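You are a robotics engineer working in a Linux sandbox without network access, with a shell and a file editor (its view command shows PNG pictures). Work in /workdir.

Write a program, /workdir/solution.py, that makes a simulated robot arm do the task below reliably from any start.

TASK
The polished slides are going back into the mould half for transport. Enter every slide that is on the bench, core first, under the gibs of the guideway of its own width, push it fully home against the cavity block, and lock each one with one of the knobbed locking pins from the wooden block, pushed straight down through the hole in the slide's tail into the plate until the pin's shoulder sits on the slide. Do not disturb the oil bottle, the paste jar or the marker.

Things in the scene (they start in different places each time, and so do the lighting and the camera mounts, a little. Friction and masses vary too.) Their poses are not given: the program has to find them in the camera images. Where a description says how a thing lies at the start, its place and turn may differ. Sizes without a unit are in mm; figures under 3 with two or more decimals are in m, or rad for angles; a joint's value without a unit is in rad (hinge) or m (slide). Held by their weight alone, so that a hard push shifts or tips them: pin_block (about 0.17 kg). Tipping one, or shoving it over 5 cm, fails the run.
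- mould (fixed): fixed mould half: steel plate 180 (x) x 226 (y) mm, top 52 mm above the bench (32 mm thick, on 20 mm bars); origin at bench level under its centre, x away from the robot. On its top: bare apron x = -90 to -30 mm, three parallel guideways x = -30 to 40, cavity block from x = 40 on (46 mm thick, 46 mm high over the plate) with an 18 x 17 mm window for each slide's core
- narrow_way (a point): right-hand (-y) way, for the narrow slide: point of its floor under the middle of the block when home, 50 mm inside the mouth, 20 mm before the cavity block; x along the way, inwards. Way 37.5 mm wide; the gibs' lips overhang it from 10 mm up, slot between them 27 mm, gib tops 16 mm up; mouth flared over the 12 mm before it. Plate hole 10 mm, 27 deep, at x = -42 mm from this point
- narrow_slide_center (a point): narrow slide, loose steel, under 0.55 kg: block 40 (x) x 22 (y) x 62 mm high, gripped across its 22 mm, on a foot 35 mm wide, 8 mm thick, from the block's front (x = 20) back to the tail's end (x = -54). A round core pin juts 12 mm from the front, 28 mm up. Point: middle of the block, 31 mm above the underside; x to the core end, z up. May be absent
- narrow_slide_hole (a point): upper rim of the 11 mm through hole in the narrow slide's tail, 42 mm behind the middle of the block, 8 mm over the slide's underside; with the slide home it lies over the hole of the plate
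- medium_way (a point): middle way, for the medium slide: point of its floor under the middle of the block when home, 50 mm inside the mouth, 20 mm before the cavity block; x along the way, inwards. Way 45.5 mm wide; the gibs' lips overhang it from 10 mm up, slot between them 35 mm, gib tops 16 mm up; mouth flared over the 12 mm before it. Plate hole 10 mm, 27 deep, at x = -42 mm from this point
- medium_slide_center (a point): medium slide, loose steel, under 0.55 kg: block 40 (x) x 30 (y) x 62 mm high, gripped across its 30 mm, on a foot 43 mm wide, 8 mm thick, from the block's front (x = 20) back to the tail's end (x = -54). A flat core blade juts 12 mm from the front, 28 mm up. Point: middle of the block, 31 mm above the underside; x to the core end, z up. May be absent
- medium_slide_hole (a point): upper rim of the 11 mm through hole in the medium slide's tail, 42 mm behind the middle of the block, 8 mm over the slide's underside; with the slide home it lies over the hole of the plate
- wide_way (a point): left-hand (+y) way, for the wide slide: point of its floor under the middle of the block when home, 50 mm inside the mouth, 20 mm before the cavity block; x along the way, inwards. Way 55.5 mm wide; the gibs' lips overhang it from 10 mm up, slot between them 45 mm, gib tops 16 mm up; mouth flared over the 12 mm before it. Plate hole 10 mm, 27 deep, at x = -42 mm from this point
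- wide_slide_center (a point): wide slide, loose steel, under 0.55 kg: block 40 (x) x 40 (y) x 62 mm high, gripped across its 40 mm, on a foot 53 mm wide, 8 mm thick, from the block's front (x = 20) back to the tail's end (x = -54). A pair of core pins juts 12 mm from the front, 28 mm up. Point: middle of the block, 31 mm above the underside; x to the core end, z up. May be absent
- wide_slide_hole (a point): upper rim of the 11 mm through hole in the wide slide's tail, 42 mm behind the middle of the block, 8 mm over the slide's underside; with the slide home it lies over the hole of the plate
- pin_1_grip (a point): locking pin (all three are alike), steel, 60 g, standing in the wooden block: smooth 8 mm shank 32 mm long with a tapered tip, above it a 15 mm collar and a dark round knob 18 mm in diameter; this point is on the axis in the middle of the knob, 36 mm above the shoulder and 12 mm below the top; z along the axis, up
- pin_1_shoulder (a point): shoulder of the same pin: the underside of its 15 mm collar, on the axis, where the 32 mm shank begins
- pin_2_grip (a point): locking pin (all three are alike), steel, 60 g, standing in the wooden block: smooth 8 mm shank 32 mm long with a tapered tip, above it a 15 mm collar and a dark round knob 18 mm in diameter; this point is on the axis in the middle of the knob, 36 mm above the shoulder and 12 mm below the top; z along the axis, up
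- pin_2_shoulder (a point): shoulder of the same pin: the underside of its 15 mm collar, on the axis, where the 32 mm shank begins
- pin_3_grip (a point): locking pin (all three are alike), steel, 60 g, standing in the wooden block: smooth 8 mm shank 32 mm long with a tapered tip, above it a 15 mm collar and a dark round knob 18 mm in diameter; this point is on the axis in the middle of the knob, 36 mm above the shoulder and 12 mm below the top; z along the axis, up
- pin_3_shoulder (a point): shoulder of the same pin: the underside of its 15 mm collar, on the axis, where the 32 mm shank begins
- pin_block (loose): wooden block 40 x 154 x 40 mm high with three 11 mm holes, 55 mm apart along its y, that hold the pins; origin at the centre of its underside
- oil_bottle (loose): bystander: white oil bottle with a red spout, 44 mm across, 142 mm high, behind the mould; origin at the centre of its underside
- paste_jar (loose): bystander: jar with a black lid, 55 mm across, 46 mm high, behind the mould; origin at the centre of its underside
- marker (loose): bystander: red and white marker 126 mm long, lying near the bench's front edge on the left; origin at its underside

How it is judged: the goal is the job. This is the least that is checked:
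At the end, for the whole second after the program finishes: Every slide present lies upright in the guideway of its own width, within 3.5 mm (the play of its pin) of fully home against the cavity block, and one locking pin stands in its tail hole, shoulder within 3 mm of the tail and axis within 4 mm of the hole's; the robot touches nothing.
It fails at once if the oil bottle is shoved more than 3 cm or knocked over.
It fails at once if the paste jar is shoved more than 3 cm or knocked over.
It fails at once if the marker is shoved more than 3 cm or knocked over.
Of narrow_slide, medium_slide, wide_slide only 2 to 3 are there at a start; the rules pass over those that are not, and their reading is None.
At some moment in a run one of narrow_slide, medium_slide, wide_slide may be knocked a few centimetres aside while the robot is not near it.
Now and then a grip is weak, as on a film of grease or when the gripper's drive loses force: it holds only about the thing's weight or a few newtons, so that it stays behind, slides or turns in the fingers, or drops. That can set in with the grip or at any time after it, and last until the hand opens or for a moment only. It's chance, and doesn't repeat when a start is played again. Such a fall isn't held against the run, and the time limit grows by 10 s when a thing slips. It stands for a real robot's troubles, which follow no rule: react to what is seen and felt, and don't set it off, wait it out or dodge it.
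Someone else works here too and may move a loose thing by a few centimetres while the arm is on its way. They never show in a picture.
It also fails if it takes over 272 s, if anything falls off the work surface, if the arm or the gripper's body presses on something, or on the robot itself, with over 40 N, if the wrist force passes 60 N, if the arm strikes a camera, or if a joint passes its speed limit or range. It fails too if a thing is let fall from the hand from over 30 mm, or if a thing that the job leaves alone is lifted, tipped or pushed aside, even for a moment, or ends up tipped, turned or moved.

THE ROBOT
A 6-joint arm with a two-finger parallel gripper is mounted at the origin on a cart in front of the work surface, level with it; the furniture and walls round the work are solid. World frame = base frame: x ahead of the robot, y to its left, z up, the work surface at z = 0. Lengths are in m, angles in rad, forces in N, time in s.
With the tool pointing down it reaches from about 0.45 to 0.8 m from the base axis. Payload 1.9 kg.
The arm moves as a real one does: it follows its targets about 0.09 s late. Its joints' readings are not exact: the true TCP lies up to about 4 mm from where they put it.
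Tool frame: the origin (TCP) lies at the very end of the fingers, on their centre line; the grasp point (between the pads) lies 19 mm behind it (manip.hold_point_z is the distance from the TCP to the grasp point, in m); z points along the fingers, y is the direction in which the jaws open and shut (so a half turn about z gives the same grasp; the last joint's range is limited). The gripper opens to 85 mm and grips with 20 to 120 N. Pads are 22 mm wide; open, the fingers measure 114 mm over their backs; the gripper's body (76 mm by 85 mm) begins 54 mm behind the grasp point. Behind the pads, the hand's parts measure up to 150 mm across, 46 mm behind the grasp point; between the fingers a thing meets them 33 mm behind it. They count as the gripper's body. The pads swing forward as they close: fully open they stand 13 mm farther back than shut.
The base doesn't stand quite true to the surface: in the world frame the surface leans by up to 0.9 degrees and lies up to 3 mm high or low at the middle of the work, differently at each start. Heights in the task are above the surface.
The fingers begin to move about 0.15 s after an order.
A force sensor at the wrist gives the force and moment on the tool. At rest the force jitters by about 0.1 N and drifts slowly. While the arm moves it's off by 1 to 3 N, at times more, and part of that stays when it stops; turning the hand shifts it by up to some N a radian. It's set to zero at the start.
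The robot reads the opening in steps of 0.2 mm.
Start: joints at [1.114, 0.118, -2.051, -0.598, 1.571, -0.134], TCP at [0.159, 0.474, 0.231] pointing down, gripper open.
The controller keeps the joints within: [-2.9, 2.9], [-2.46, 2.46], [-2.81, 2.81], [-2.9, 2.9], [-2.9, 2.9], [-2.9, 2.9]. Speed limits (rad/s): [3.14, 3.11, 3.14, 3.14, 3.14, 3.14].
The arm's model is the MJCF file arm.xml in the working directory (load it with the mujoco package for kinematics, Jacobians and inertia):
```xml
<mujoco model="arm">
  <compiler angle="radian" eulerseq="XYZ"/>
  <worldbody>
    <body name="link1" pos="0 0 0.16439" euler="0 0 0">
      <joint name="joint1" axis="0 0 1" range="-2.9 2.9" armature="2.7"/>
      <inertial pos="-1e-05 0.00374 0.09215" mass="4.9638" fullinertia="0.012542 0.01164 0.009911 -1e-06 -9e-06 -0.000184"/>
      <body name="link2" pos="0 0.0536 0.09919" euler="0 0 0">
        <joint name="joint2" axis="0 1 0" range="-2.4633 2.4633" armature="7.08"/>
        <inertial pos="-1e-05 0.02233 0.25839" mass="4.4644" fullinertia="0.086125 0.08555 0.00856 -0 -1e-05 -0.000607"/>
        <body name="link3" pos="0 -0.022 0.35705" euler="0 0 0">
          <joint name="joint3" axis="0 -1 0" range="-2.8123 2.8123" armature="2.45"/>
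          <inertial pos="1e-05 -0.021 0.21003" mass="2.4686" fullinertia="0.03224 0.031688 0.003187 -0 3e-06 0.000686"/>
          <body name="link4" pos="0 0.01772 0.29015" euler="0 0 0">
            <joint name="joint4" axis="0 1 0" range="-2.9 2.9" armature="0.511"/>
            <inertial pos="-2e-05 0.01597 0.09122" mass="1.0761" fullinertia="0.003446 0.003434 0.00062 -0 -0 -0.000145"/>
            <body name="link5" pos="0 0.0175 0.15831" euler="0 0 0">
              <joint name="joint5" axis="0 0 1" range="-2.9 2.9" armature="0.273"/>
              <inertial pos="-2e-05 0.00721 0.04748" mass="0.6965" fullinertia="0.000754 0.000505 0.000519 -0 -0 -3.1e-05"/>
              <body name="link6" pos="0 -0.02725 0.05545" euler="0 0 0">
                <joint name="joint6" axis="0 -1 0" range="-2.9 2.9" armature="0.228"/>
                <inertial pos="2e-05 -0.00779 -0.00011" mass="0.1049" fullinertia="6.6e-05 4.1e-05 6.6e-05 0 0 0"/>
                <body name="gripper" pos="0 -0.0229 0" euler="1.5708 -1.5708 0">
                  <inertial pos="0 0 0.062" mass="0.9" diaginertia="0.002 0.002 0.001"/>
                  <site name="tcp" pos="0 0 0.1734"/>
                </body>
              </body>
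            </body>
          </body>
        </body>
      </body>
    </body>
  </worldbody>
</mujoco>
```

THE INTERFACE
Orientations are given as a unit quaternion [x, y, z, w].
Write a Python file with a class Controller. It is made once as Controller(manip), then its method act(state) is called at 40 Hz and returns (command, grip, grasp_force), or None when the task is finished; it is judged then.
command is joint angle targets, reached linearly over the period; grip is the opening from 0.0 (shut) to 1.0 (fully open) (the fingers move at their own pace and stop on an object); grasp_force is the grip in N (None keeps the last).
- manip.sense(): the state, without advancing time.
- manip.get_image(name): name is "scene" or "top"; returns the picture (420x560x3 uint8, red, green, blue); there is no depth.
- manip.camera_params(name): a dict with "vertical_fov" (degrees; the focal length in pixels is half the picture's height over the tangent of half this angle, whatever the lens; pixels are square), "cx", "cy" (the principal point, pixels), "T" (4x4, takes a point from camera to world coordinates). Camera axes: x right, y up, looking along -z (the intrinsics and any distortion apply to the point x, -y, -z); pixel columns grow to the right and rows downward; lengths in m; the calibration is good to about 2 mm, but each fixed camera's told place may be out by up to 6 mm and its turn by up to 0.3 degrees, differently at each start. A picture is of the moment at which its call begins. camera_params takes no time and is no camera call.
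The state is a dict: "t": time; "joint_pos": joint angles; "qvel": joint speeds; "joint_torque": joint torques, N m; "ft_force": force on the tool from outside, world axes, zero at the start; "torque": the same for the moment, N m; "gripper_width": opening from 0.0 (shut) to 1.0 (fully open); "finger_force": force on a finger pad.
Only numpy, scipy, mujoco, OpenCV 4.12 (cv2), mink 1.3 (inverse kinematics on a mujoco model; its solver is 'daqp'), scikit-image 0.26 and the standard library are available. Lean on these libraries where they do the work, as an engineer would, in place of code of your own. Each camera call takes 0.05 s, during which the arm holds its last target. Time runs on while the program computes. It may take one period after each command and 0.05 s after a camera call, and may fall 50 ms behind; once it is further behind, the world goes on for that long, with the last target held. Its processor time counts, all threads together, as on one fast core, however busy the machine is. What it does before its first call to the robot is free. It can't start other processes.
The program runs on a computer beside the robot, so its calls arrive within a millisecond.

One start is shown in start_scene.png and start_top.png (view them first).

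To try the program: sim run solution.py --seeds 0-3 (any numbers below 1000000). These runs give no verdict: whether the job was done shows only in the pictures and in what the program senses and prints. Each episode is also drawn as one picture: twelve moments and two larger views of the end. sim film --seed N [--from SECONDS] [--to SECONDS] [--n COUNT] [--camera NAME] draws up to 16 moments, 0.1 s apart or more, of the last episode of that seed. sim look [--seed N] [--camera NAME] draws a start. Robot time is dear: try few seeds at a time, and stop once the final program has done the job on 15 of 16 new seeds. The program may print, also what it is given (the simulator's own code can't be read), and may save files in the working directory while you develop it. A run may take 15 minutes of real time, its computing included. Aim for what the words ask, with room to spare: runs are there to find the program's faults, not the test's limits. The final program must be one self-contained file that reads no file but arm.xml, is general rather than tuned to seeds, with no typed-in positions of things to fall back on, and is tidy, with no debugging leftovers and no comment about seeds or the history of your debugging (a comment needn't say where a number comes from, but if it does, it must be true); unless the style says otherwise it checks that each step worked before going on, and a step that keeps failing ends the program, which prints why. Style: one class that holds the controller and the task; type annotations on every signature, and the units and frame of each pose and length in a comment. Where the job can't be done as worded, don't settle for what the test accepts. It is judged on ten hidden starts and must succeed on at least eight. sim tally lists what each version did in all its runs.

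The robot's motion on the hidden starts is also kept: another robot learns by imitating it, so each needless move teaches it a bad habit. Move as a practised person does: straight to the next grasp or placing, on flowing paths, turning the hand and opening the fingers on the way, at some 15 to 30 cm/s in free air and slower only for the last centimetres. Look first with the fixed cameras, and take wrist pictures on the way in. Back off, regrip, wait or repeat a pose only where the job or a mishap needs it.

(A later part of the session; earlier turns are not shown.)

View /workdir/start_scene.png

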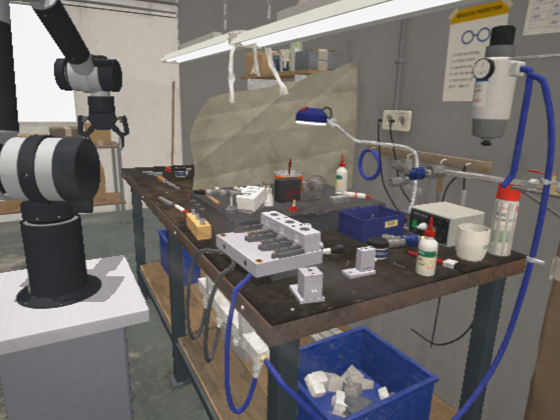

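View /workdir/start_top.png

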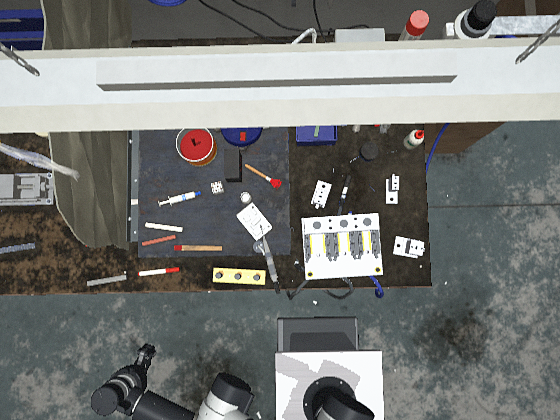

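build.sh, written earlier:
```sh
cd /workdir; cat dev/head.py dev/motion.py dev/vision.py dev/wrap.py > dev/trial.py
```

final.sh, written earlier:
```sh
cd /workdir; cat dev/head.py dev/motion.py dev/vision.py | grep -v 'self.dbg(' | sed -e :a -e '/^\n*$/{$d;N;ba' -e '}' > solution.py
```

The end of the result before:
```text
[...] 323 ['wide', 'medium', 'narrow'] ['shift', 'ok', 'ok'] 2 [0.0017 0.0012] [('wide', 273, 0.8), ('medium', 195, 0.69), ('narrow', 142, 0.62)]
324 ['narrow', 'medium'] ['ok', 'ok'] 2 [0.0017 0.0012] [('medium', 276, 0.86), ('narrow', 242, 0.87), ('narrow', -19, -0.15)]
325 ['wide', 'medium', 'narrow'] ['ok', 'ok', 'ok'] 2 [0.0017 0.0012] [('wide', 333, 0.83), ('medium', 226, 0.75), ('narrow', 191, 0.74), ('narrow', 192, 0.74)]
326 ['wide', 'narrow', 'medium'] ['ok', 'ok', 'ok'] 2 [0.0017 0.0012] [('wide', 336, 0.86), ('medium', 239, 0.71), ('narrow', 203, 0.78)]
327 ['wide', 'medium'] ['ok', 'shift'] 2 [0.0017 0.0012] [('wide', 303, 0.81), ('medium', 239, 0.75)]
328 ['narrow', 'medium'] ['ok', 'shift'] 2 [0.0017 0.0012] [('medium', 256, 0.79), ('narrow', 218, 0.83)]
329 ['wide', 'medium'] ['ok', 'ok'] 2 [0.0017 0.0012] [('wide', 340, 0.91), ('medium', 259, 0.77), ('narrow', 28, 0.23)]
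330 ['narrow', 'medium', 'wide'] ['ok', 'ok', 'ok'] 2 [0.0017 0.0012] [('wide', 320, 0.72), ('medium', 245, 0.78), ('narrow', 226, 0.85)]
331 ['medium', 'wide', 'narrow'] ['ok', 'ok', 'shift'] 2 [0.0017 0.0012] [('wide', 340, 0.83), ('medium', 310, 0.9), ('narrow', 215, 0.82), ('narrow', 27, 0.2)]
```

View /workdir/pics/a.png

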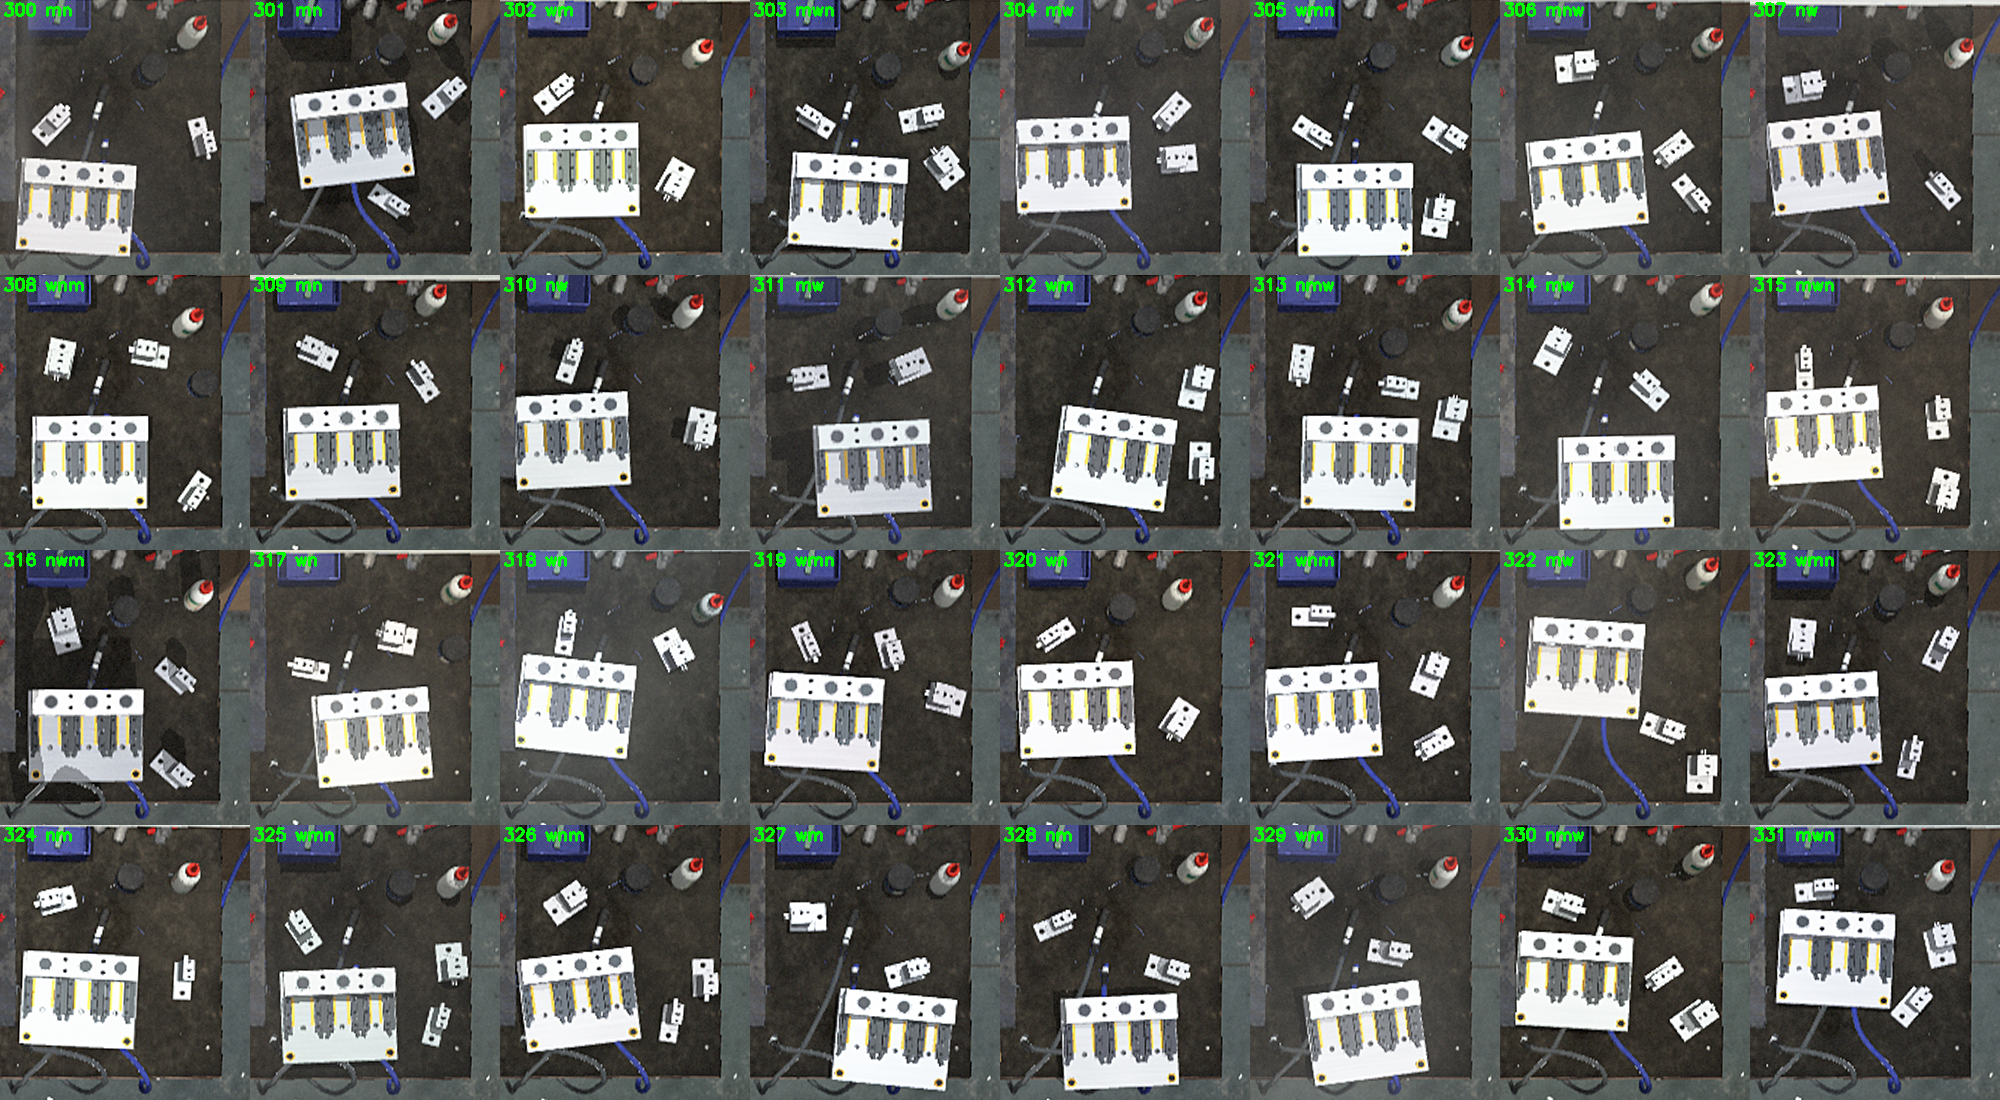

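```bash
cd /workdir; md5sum solution.py; sim run solution.py --seeds 400-403 | grep -v drawn
```

```text
6c3ecbf91e149fd7beecbf8ca4a5ebc3  solution.py
seed 400: ran (60.58 s, 0.62 s of it while the program computed)
  peaks (forces smoothed over 0.04 s; joint_speed as a share of its limit): {'wrist_N': 30.92, 'joint_speed': 0.59}; upsets: ['medium_slide knocked at 54.1 s']
  printed:
    36.4 s: the grip is weak, taking it afresh
    done: wide, medium, narrow home and locked
seed 401: ran (41.67 s, 0.52 s of it while the program computed)
  peaks (forces smoothed over 0.04 s; joint_speed as a share of its limit): {'wrist_N': 20.96, 'joint_speed': 0.53}; upsets: ['medium_slide was moved 19 mm at 12.0 s']
  printed:
    done: wide, medium home and locked
seed 402: ran (40.91 s, 0.51 s of it while the program computed)
  peaks (forces smoothed over 0.04 s; joint_speed as a share of its limit): {'wrist_N': 30.08, 'joint_speed': 0.45}; upsets: ['narrow_slide was moved 20 mm at 2.8 s']
  printed:
    done: wide, narrow home and locked
seed 403: ran (60.05 s, 0.53 s of it while the program computed)
  peaks (forces smoothed over 0.04 s; joint_speed as a share of its limit): {'wrist_N': 23.51, 'joint_speed': 0.63}; upsets: ['narrow_slide knocked at 7.5 s', 'narrow_slide was moved 28 mm at 12.0 s']
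  printed:
    13.8 s, entering the medium slide: it slipped out of the fingers
    17.5 s: the grip is weak, taking it afresh
    done: wide, medium, narrow home and locked
4 run
```

```bash
cd /workdir; sim run solution.py --seeds 404-407 | grep -v drawn
```

```text
seed 404: ran (66.26 s, 0.51 s of it while the program computed)
  peaks (forces smoothed over 0.04 s; joint_speed as a share of its limit): {'wrist_N': 28.86, 'joint_speed': 0.59}; upsets: ['narrow_slide was moved 27 mm at 11.9 s', 'medium_slide knocked at 57.8 s']
  printed:
    done: wide, medium, narrow home and locked
seed 405: ran (44.12 s, 0.52 s of it while the program computed)
  peaks (forces smoothed over 0.04 s; joint_speed as a share of its limit): {'wrist_N': 27.52, 'joint_speed': 0.55}
  printed:
    6.2 s, entering the wide slide: it slipped out of the fingers
    done: wide, narrow home and locked
seed 406: ran (39.81 s, 0.41 s of it while the program computed)
  peaks (forces smoothed over 0.04 s; joint_speed as a share of its limit): {'wrist_N': 14.05, 'joint_speed': 0.48}; upsets: ['wide_slide knocked at 22.4 s']
  printed:
    done: wide, medium home and locked
seed 407: ran (38.71 s, 0.41 s of it while the program computed)
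  peaks (forces smoothed over 0.04 s; joint_speed as a share of its limit): {'wrist_N': 32.71, 'joint_speed': 0.44}
  printed:
    done: wide, medium home and locked
4 run
```

```bash
cd /workdir; python dev/ends.py 400 401 402 403; cp pics/ends.png pics/ends1.png; python dev/ends.py 404 405 406 407; sim tally | tail -1
```

View /workdir/pics/ends1.png

View /workdir/pics/ends.png

```text
version 16, solution.py as it stands: 9 runs, on seeds 205,400-407; peak wrist force 35 N, highest fall 29 mm, largest shift of a thing to be left alone 3 mm
```

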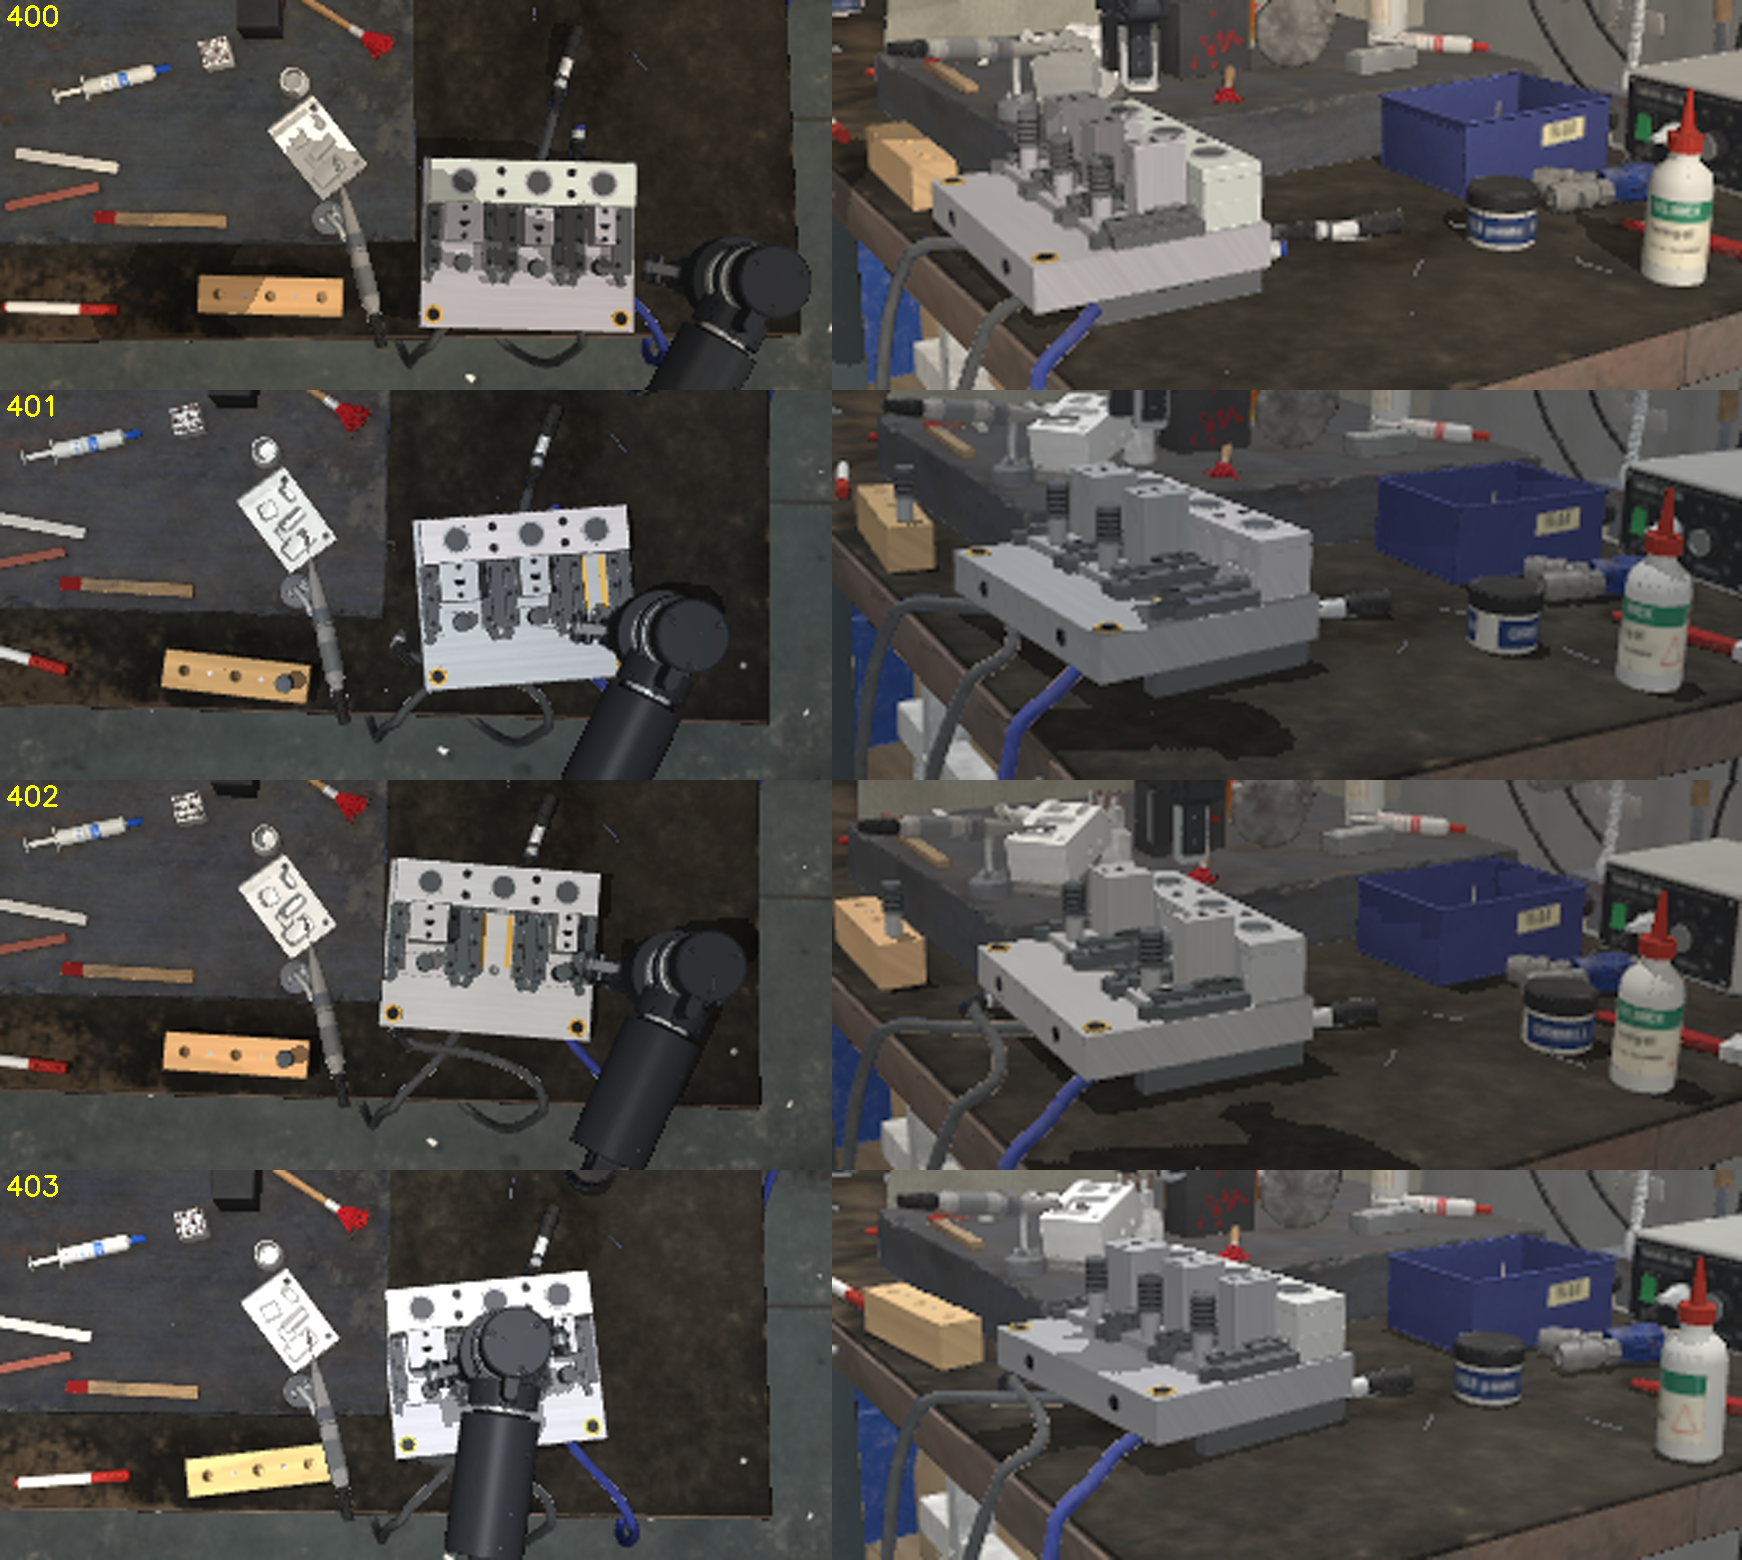

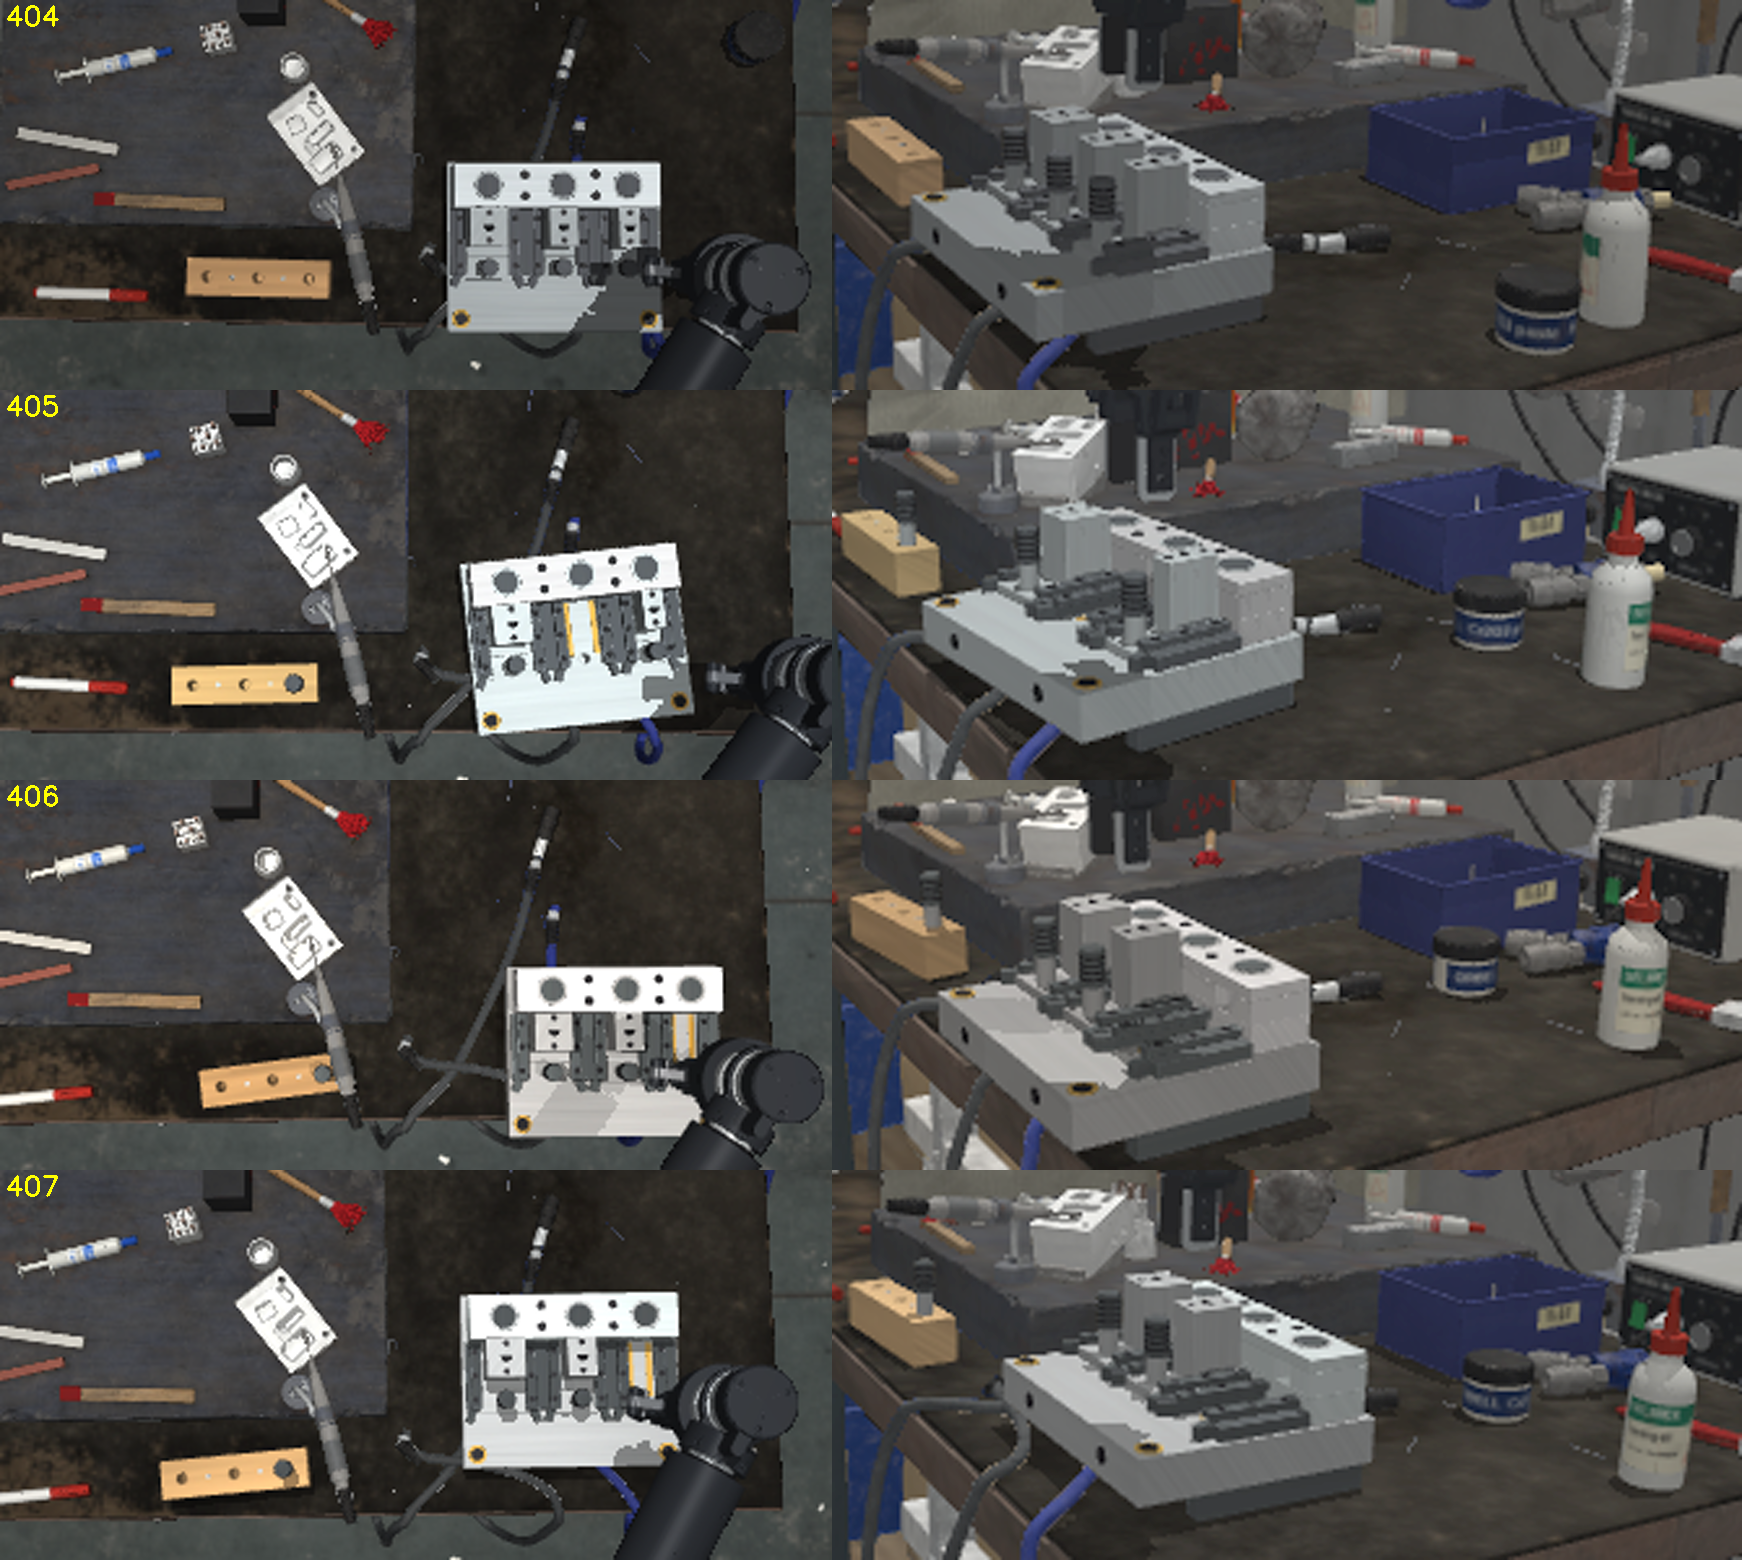

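```bash
cd /workdir; sim run solution.py --seeds 408-411 | grep -v drawn
```

```text
seed 408: stopped at 4.73 s: the arm or the gripper's body pressed on something with over 40 N (gripper body/arm wrist3 on work_lamp_c4) (4.73 s, 0.53 s of it while the program computed)
  peaks (forces smoothed over 0.04 s; joint_speed as a share of its limit): {'wrist_N': 49.36, 'joint_speed': 0.2}; upsets: ['narrow_slide was moved 26 mm at 3.5 s']
seed 409: ran (60.88 s, 0.63 s of it while the program computed)
  peaks (forces smoothed over 0.04 s; joint_speed as a share of its limit): {'wrist_N': 27.69, 'joint_speed': 0.61}
  printed:
    done: wide, medium, narrow home and locked
seed 410: ran (36.24 s, 0.42 s of it while the program computed)
  peaks (forces smoothed over 0.04 s; joint_speed as a share of its limit): {'wrist_N': 31.62, 'joint_speed': 0.56}
  printed:
    done: wide, medium home and locked
seed 411: ran (49.66 s, 0.53 s of it while the program computed)
  peaks (forces smoothed over 0.04 s; joint_speed as a share of its limit): {'wrist_N': 27.4, 'joint_speed': 0.38}; upsets: ['medium_slide was moved 29 mm at 3.5 s', 'medium_slide knocked at 14.4 s']
  printed:
    14.1 s, entering the wide slide: it slipped out of the fingers
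    the medium slide is not home
    25.9 s, locking the wide slide: a slide has been shifted
    done: wide, medium home and locked
4 run
```

```bash
cd /workdir; sim run dev/trial.py --seeds 408 | head -30; k=$(ls -t logs | head -1 | cut -c1-6); python dev/show.py $k 3 5 4
```

```bash
cd /workdir; cp $(ls -t pics/film_*_408.png | head -1) pics/a.png
```

View /workdir/pics/a.png

```text
seed 408: stopped at 4.72 s: the arm or the gripper's body pressed on something with over 40 N (gripper body/arm wrist3 on work_lamp_c4) (4.72 s, 0.52 s of it while the program computed)
  peaks (forces smoothed over 0.04 s; joint_speed as a share of its limit): {'wrist_N': 49.32, 'joint_speed': 0.2}; upsets: ['narrow_slide was moved 26 mm at 3.5 s']
  printed:
    log 397502
       [0.0] [('medium', 283, 0.85), ('narrow', 255, 0.88), ('narrow', 75, 0.79)]
       [0.0] survey {'mould': array([ 0.411, -0.135,  0.   , -0.133]), 'block': array([0.383, 0.279, 0.   , 0.037]), 'narrow': array([ 0.672, -0.197,  0.   ,  0.232]), 'medium': array([ 0.709,  0.001,  0.   , -0.11 ])} [5.603 6.47  0.    0.   ]
       [3.6] look medium 261 15 0
       [3.8] follow medium [-18.  24.   0. 200.] 0.0 0.0
seed 408 drawn, picture: /workdir/pics/film_71_408.png
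1 run
3.02 enter/approach/run  653.0  161.2  178.6  0.15 |  6.6 -13.1 -5.3 |  -0.4   0.8   0.1 | -0.02 -0.12  0.01 | w 59.9 ff 0.0
3.12 enter/approach/run  659.8  148.6  174.8  0.12 |  6.8 -14.7 -9.6 |   0.2   0.9   0.7 |  0.05 -0.10 -0.02 | w 59.9 ff 0.0
3.22 enter/approach/run  665.2  135.0  165.2  0.10 |  8.0 -15.4 -13.4 |  -0.6   0.9  -0.0 |  0.01 -0.10 -0.00 | w 59.9 ff 0.0
3.32 enter/approach/run  672.1  120.8  152.5  0.07 |  8.4 -18.2 -14.2 |  -0.2   0.5   0.6 |  0.03 -0.12 -0.01 | w 59.9 ff 0.0
3.42 enter/approach/run  678.6  104.1  137.6  0.05 |  7.5 -15.2 -8.5 |   0.1  -0.4   0.1 | -0.02 -0.13  0.00 | w 59.9 ff 0.0
3.52 enter/approach/run  684.7   89.0  127.6  0.02 |  8.4 -18.7 -1.3 |  -0.4   0.8  -0.8 |  0.02 -0.12 -0.01 | w 59.9 ff 0.0
3.67 enter/approach/brake  696.1   64.7  126.1 -0.02 |  3.7 -14.3 -2.9 |   1.2   0.5   0.2 | -0.02 -0.15  0.00 | w 59.9 ff 0.0
3.77 enter/approach/brake  700.4   51.6  124.9 -0.04 |  1.1 -6.6 -3.0 |   0.1  -0.3   0.2 | -0.05 -0.14  0.00 | w 59.9 ff 0.0
3.92 /find_again/make_way/run  702.0   43.5  121.9 -0.05 | -0.5  1.5  4.4 |  -0.2   0.3   0.3 |  0.01 -0.14 -0.01 | w 59.9 ff 0.0
4.02 /find_again/make_way/run  700.4   43.6  122.3 -0.05 |  1.1  1.4 17.2 |  -0.1  -0.3  -1.1 | -0.02 -0.15 -0.00 | w 59.9 ff 0.0
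4.12 /find_again/make_way/run  699.8   43.7  133.5 -0.05 |  1.7  1.4 27.4 |  -0.2   0.5  -0.2 |  0.01 -0.14 -0.00 | w 59.9 ff 0.0
4.22 /find_again/make_way/run  700.6   43.6  155.3 -0.05 |  0.5  7.3 24.6 |   0.2   1.5   0.2 | -0.01 -0.14 -0.02 | w 59.9 ff 0.0
4.32 /find_again/make_way/run  702.1   47.1  177.6 -0.05 | -2.5 21.1 15.1 |   0.4  -0.7   0.3 | -0.10 -0.14  0.02 | w 59.9 ff 0.0
4.42 /find_again/make_way/run  701.3   63.2  192.9 -0.03 | -4.7 31.1  6.1 |  -0.8  -1.7   0.8 | -0.10 -0.12  0.01 | w 59.9 ff 0.0
4.52 /find_again/make_way/run  698.4   90.0  200.4  0.01 | -6.0 31.4 -0.4 |  -0.1  -0.1   1.3 | -0.00 -0.10 -0.00 | w 59.9 ff 0.0
4.62 /find_again/make_way/run  693.6  118.5  201.3  0.05 | -6.4 29.9 -1.3 |  -0.1   0.4  -1.0 |  0.01 -0.08 -0.01 | w 59.9 ff 0.0
```

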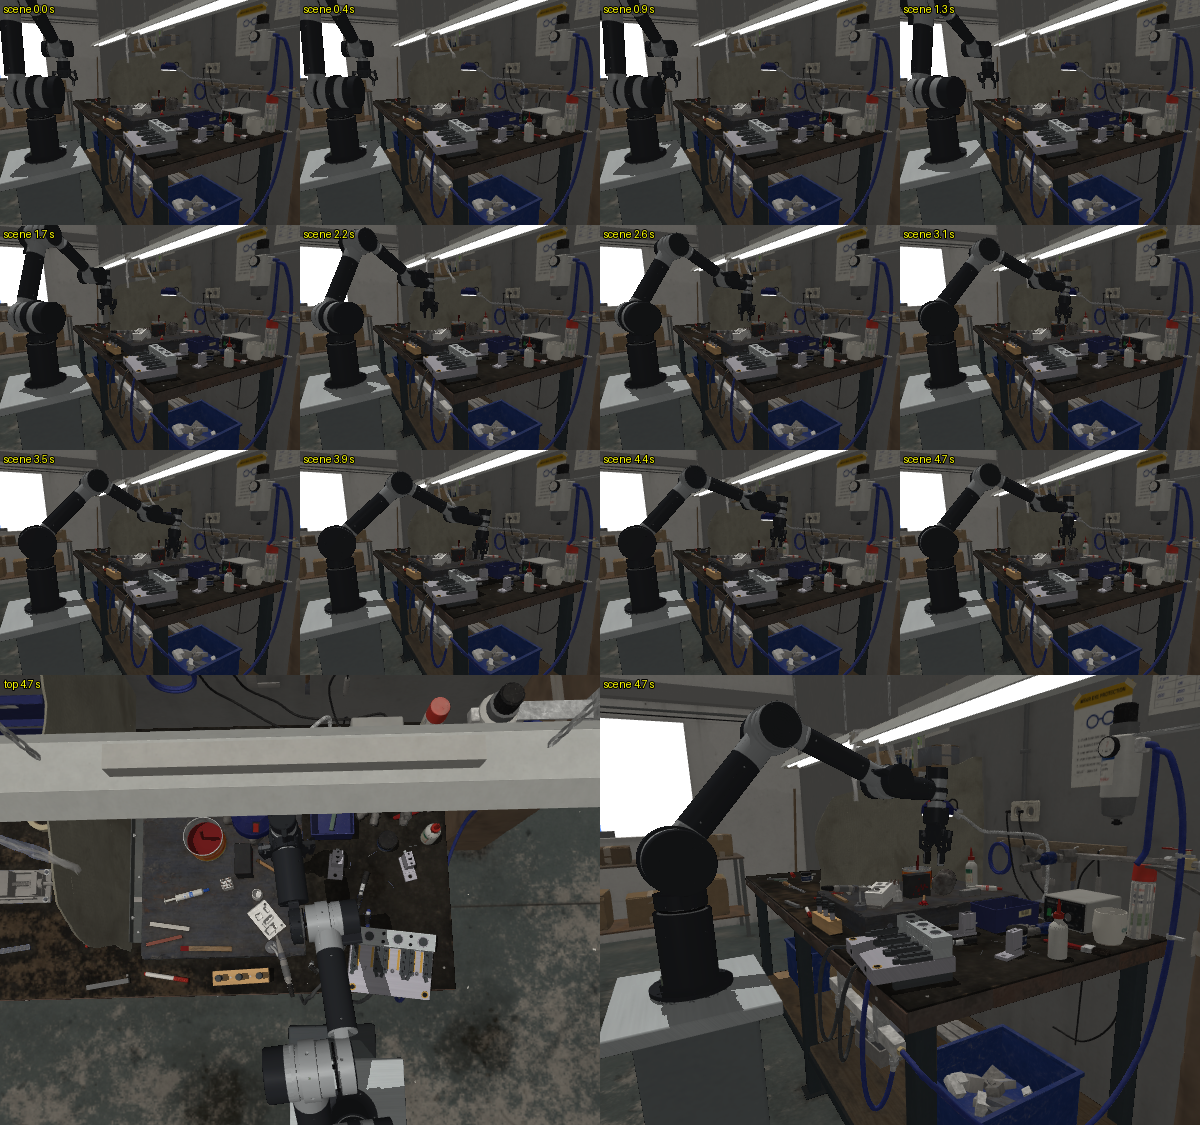

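```bash
cd /workdir; cat > dev/t9.py <<'E'
from t4 import *
c,d=make('397502'); cam=d['cams'][0]
t,_,im,st,po=d['pic'][1]; c.state=st
u=c._uncovered(st['joint_pos']); sl=c._silhouette(c.shapes['medium'],c.poses['medium'],0)
now,bef=c._steel(im),c._steel(d['pic'][0][2]); gone=sl&(bef>.65)&(now<.3)&u; print(now[gone],bef[gone])
Z=lambda a: cv2.resize(a[115:215,215:345],None,fx=7,fy=7,interpolation=cv2.INTER_NEAREST)
o=Z((255*(im/255.)**.6).astype(np.uint8)).copy()
for m,col in((u,(0,255,0)),(gone,(255,0,0))): cv2.drawContours(o,cv2.findContours(Z(m.astype(np.uint8)),cv2.RETR_LIST,cv2.CHAIN_APPROX_NONE)[0],-1,col,1)
d2=readlog('424505'); cam=d2['cams'][0]; a=Z(d2['pic'][0][2]).copy()
def ray(p,uv):
    f=210/np.tan(np.radians(p['vertical_fov'])/2); return p['T'][:3,3],p['T'][:3,:3]@np.array([(uv[0]-p['cx'])/f,-(uv[1]-p['cy'])/f,-1])
np.set_printoptions(precision=3)
for z in (.3,.33,.36):
    print(z,[(lambda e,r:(e+r*(z-e[2])/r[2]))(*ray(cam['top'],uv)) for uv in((228,131),(268,130),(248,147))])
for uv in((300,118),(300,105),(320,118)):
    e,r=ray(cam['scene'],uv); print(uv,e+r*(.22-e[1])/r[1])
cv2.imwrite('pics/a.png',np.hstack([o,a])[...,::-1])
E
python dev/t9.py
```

View /workdir/pics/a.png

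```text
[0.2 0.3 0.2 0.2 0.2 0.2 0.2 0.2 0.2 0.2 0.2 0.2 0.2 0.3 0.3] [0.8 0.8 0.7 0.7 0.7 0.9 0.9 0.7 0.9 0.8 1.  1.  0.9 1.  1. ]
0.3 [array([0.759, 0.27 , 0.3  ]), array([0.758, 0.17 , 0.3  ]), array([0.716, 0.221, 0.3  ])]
0.33 [array([0.75 , 0.265, 0.33 ]), array([0.749, 0.168, 0.33 ]), array([0.709, 0.218, 0.33 ])]
0.36 [array([0.742, 0.261, 0.36 ]), array([0.741, 0.166, 0.36 ]), array([0.702, 0.214, 0.36 ])]
(300, 118) [0.73  0.22  0.331]
(300, 105) [0.731 0.22  0.373]
(320, 118) [0.81  0.22  0.328]
```

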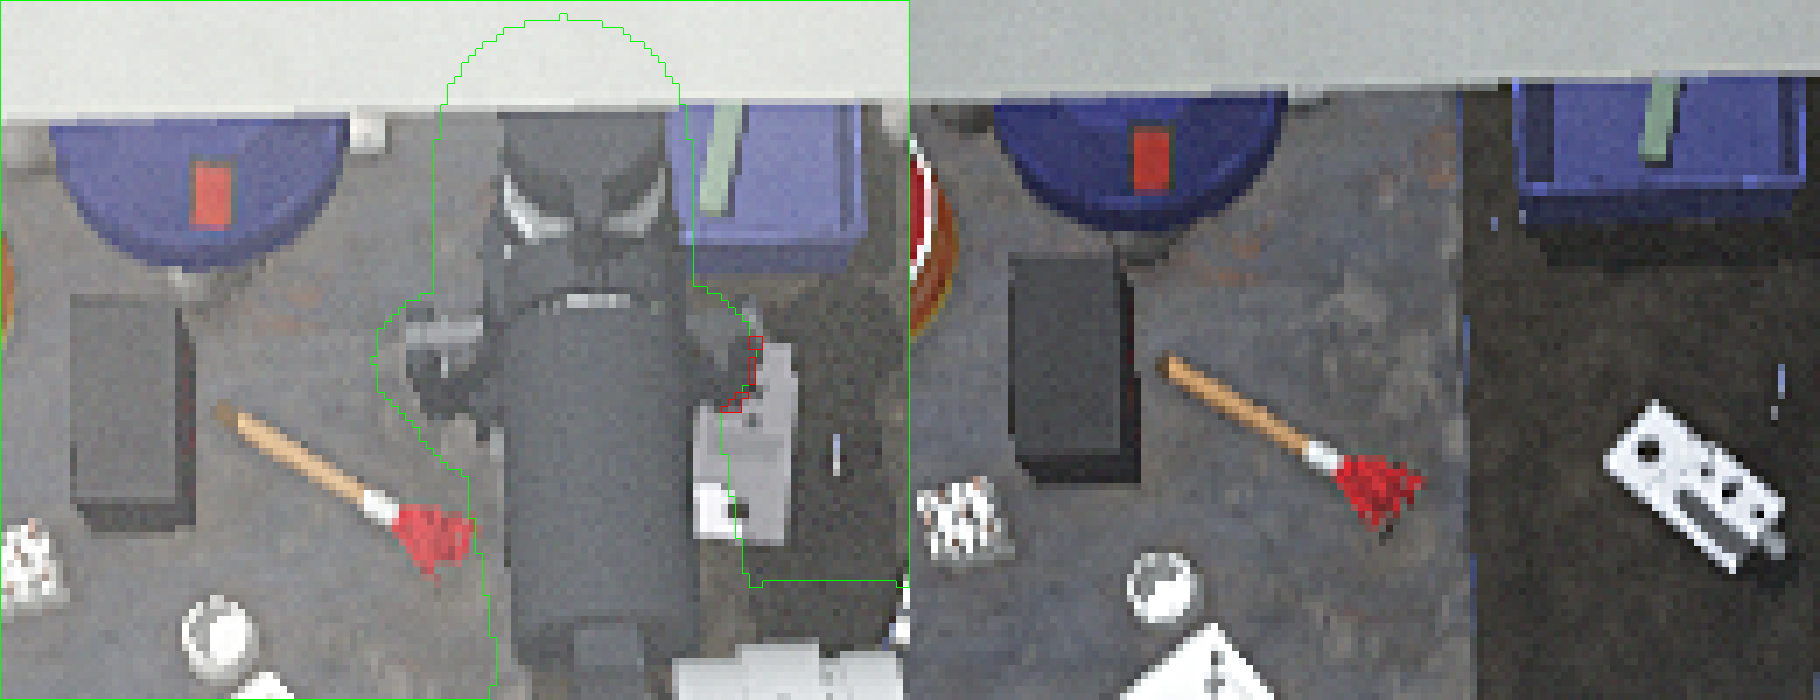

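```bash
cd /tmp; cat > e12.py <<'E'
from ed import F
h=F('head.py'); m=F('motion.py'); v=F('vision.py')
a=h.s.index('# Furniture'); b=h.s.index('# Robot.')
h.s=h.s[:a]+'''# Furniture (world frame), m, as measured in the pictures.
CLUTTER_Y, CLUTTER_TOP = 0.16, 0.135        # the tray and tools on the left are passed over
CART_FRONT, CART_SIDE = 0.153, 0.158        # edges of the top plate of the robot's cart
OVERHANGS = np.array([(0.775, -0.155, 0.23, 0.025),     # x, y, z, radius: end of the air pipe
                      (0.765, 0.210, 0.34, 0.065)])     # head of the work lamp
'''+h.s[b:]
m.r('''        if lean and np.linalg.norm(self._from_pipe(pick[None])) < PIPE_RADIUS + BODY[1] + 0.012:
            return None
''','''        if lean and any(self._beside(overhang, pick[None])[1] < BODY[1] + 0.012
                        for overhang in OVERHANGS):
            return None
''')
a=m.s.index("\n        away = self._from_pipe(route)"); b=m.s.index("    @staticmethod\n    def _ease")
m.s=m.s[:a]+'''        for overhang in OVERHANGS:      # swerve, except at the bottom, to leave the knuckles room
            away, gap = self._beside(overhang, route)
            route[:, :2] += away * ((0.075 - gap).clip(0) * self._ease((z - 0.085) / 0.035))[:, None]
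        return np.r_[[start], route, [goal]]

    @staticmethod
    def _beside(overhang: Array, poses: Array) -> tuple[Array, Array]:
        """Level directions and distances (m) from an overhang to the hand's axis in hand poses."""
        _, _, z, yaw, lean = poses.T
        reach = np.tan(lean) * (overhang[2] - z)
        away = poses[:, :2] + np.c_[reach * np.cos(yaw), reach * np.sin(yaw)] - overhang[:2]
        distance = np.linalg.norm(away, axis=1)
        return away / distance[:, None], distance - overhang[3]

'''+m.s[b:]
m.r('''            route[:, :2] += away * ((0.075 - gap).clip(0) * self._ease((z - 0.085) / 0.035))[:, None]
''','''            swerve = (0.075 - gap).clip(0) * self._ease((z - 0.085) / 0.035)
            route[:, :2] += away * swerve[:, None]
''')
m.r('''            goal[:2] *= max(1, 0.43 / np.hypot(*goal[:2]))
''','''            goal[:2] *= np.clip(reach, 0.43, 0.61) / reach      # short of the overhangs
''')
m.r('''        for angle in np.outer(np.arange(0, 0.9''','''        reach = np.hypot(*self.target[:2])
        for angle in np.outer(np.arange(0, 0.9''')
v.r('''            ends = self._project(np.array([a, b])).round().astype(int)
''','''            ends = self._project(np.array([a, b]) - np.r_[self.offset[:2], 0]).round().astype(int)
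''')
v.r("self.focal / distance + 4)","self.focal / distance + 6)")
h.w(); m.w(); v.w()
E
python e12.py; cd /workdir; sh dev/final.sh; sh dev/build.sh; awk 'length>100' solution.py; grep -n PIPE solution.py
cat > dev/t10.py <<'E'
# false alarms of the late look on stored pictures; clearance of first approaches from the overhangs
from t4 import *
for f in sorted(glob.glob('logs/*.pkl')):
    k=os.path.basename(f)[:-4]
    if not readlog(k)['pic']: continue
    c,d=make(k); P=[x for x in d['pic'] if x[1]=='top' and x[4]]; r=[]
    for t,_,im,st,po in P[:1]:
        c.state=st; r.append([(n,bool(c._has_moved(n,im))) for n in c.loose if c._has_moved(n,im)])
    g=[]
    for n in c.loose:
        p=c._plan_grasp(n,c.poses[n])
        if p:
            R=c._route(p[0],.019,.126); g.append([int(1e3*c._beside(o,R[R[:,2]>.12])[1].min()) for o in S.OVERHANGS])
    print(k,r,g)
E
OMP_NUM_THREADS=1 python dev/t10.py
```

```text
371411 [[('narrow', True)]] [[209, 190], [185, 83]]
385058 [[]] [[74, 88], [190, 82]]
385319 [[]] [[151, 74], [301, 252], [156, 154]]
387785 [[]] [[98, 113], [273, 233]]
387829 [[]] [[182, 165], [270, 221], [208, 118]]
388956 [[('narrow', True)]] [[222, 195]]
394937 [[]] [[198, 74], [95, 112]]
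395005 [[]] [[154, 85], [180, 170], [289, 245]]
395833 [[]] [[174, 166], [166, 75]]
396295 [[]] [[208, 74], [296, 249]]
397502 [[('narrow', True)]] [[175, 74]]
398252 [[('narrow', True)]] [[228, 191], [250, 74]]
401147 [[]] [[218, 196], [310, 258]]
402014 [[]] [[137, 140], [206, 74]]
408000 [[('narrow', True)]] [[227, 202], [106, 119], [146, 74]]
409878 [[]] [[211, 74], [139, 142]]
411240 [[]] [[127, 128], [236, 203]]
412208 [[]] [[253, 105], [247, 212], [75, 95]]
419137 [[]] [[243, 162], [162, 163]]
423255 [[]] [[208, 92], [114, 122], [219, 199]]
424505 [[('narrow', True)]] [[197, 130], [74, 75]]
430489 [[]] [[122, 131], [287, 243]]
431972 [[]] [[128, 134], [256, 222]]
433858 [[]] [[176, 74], [195, 180], [86, 106]]
436967 [[]] [[252, 219], [140, 143], [221, 74]]
438003 [[]] [[163, 81], [220, 197]]
```

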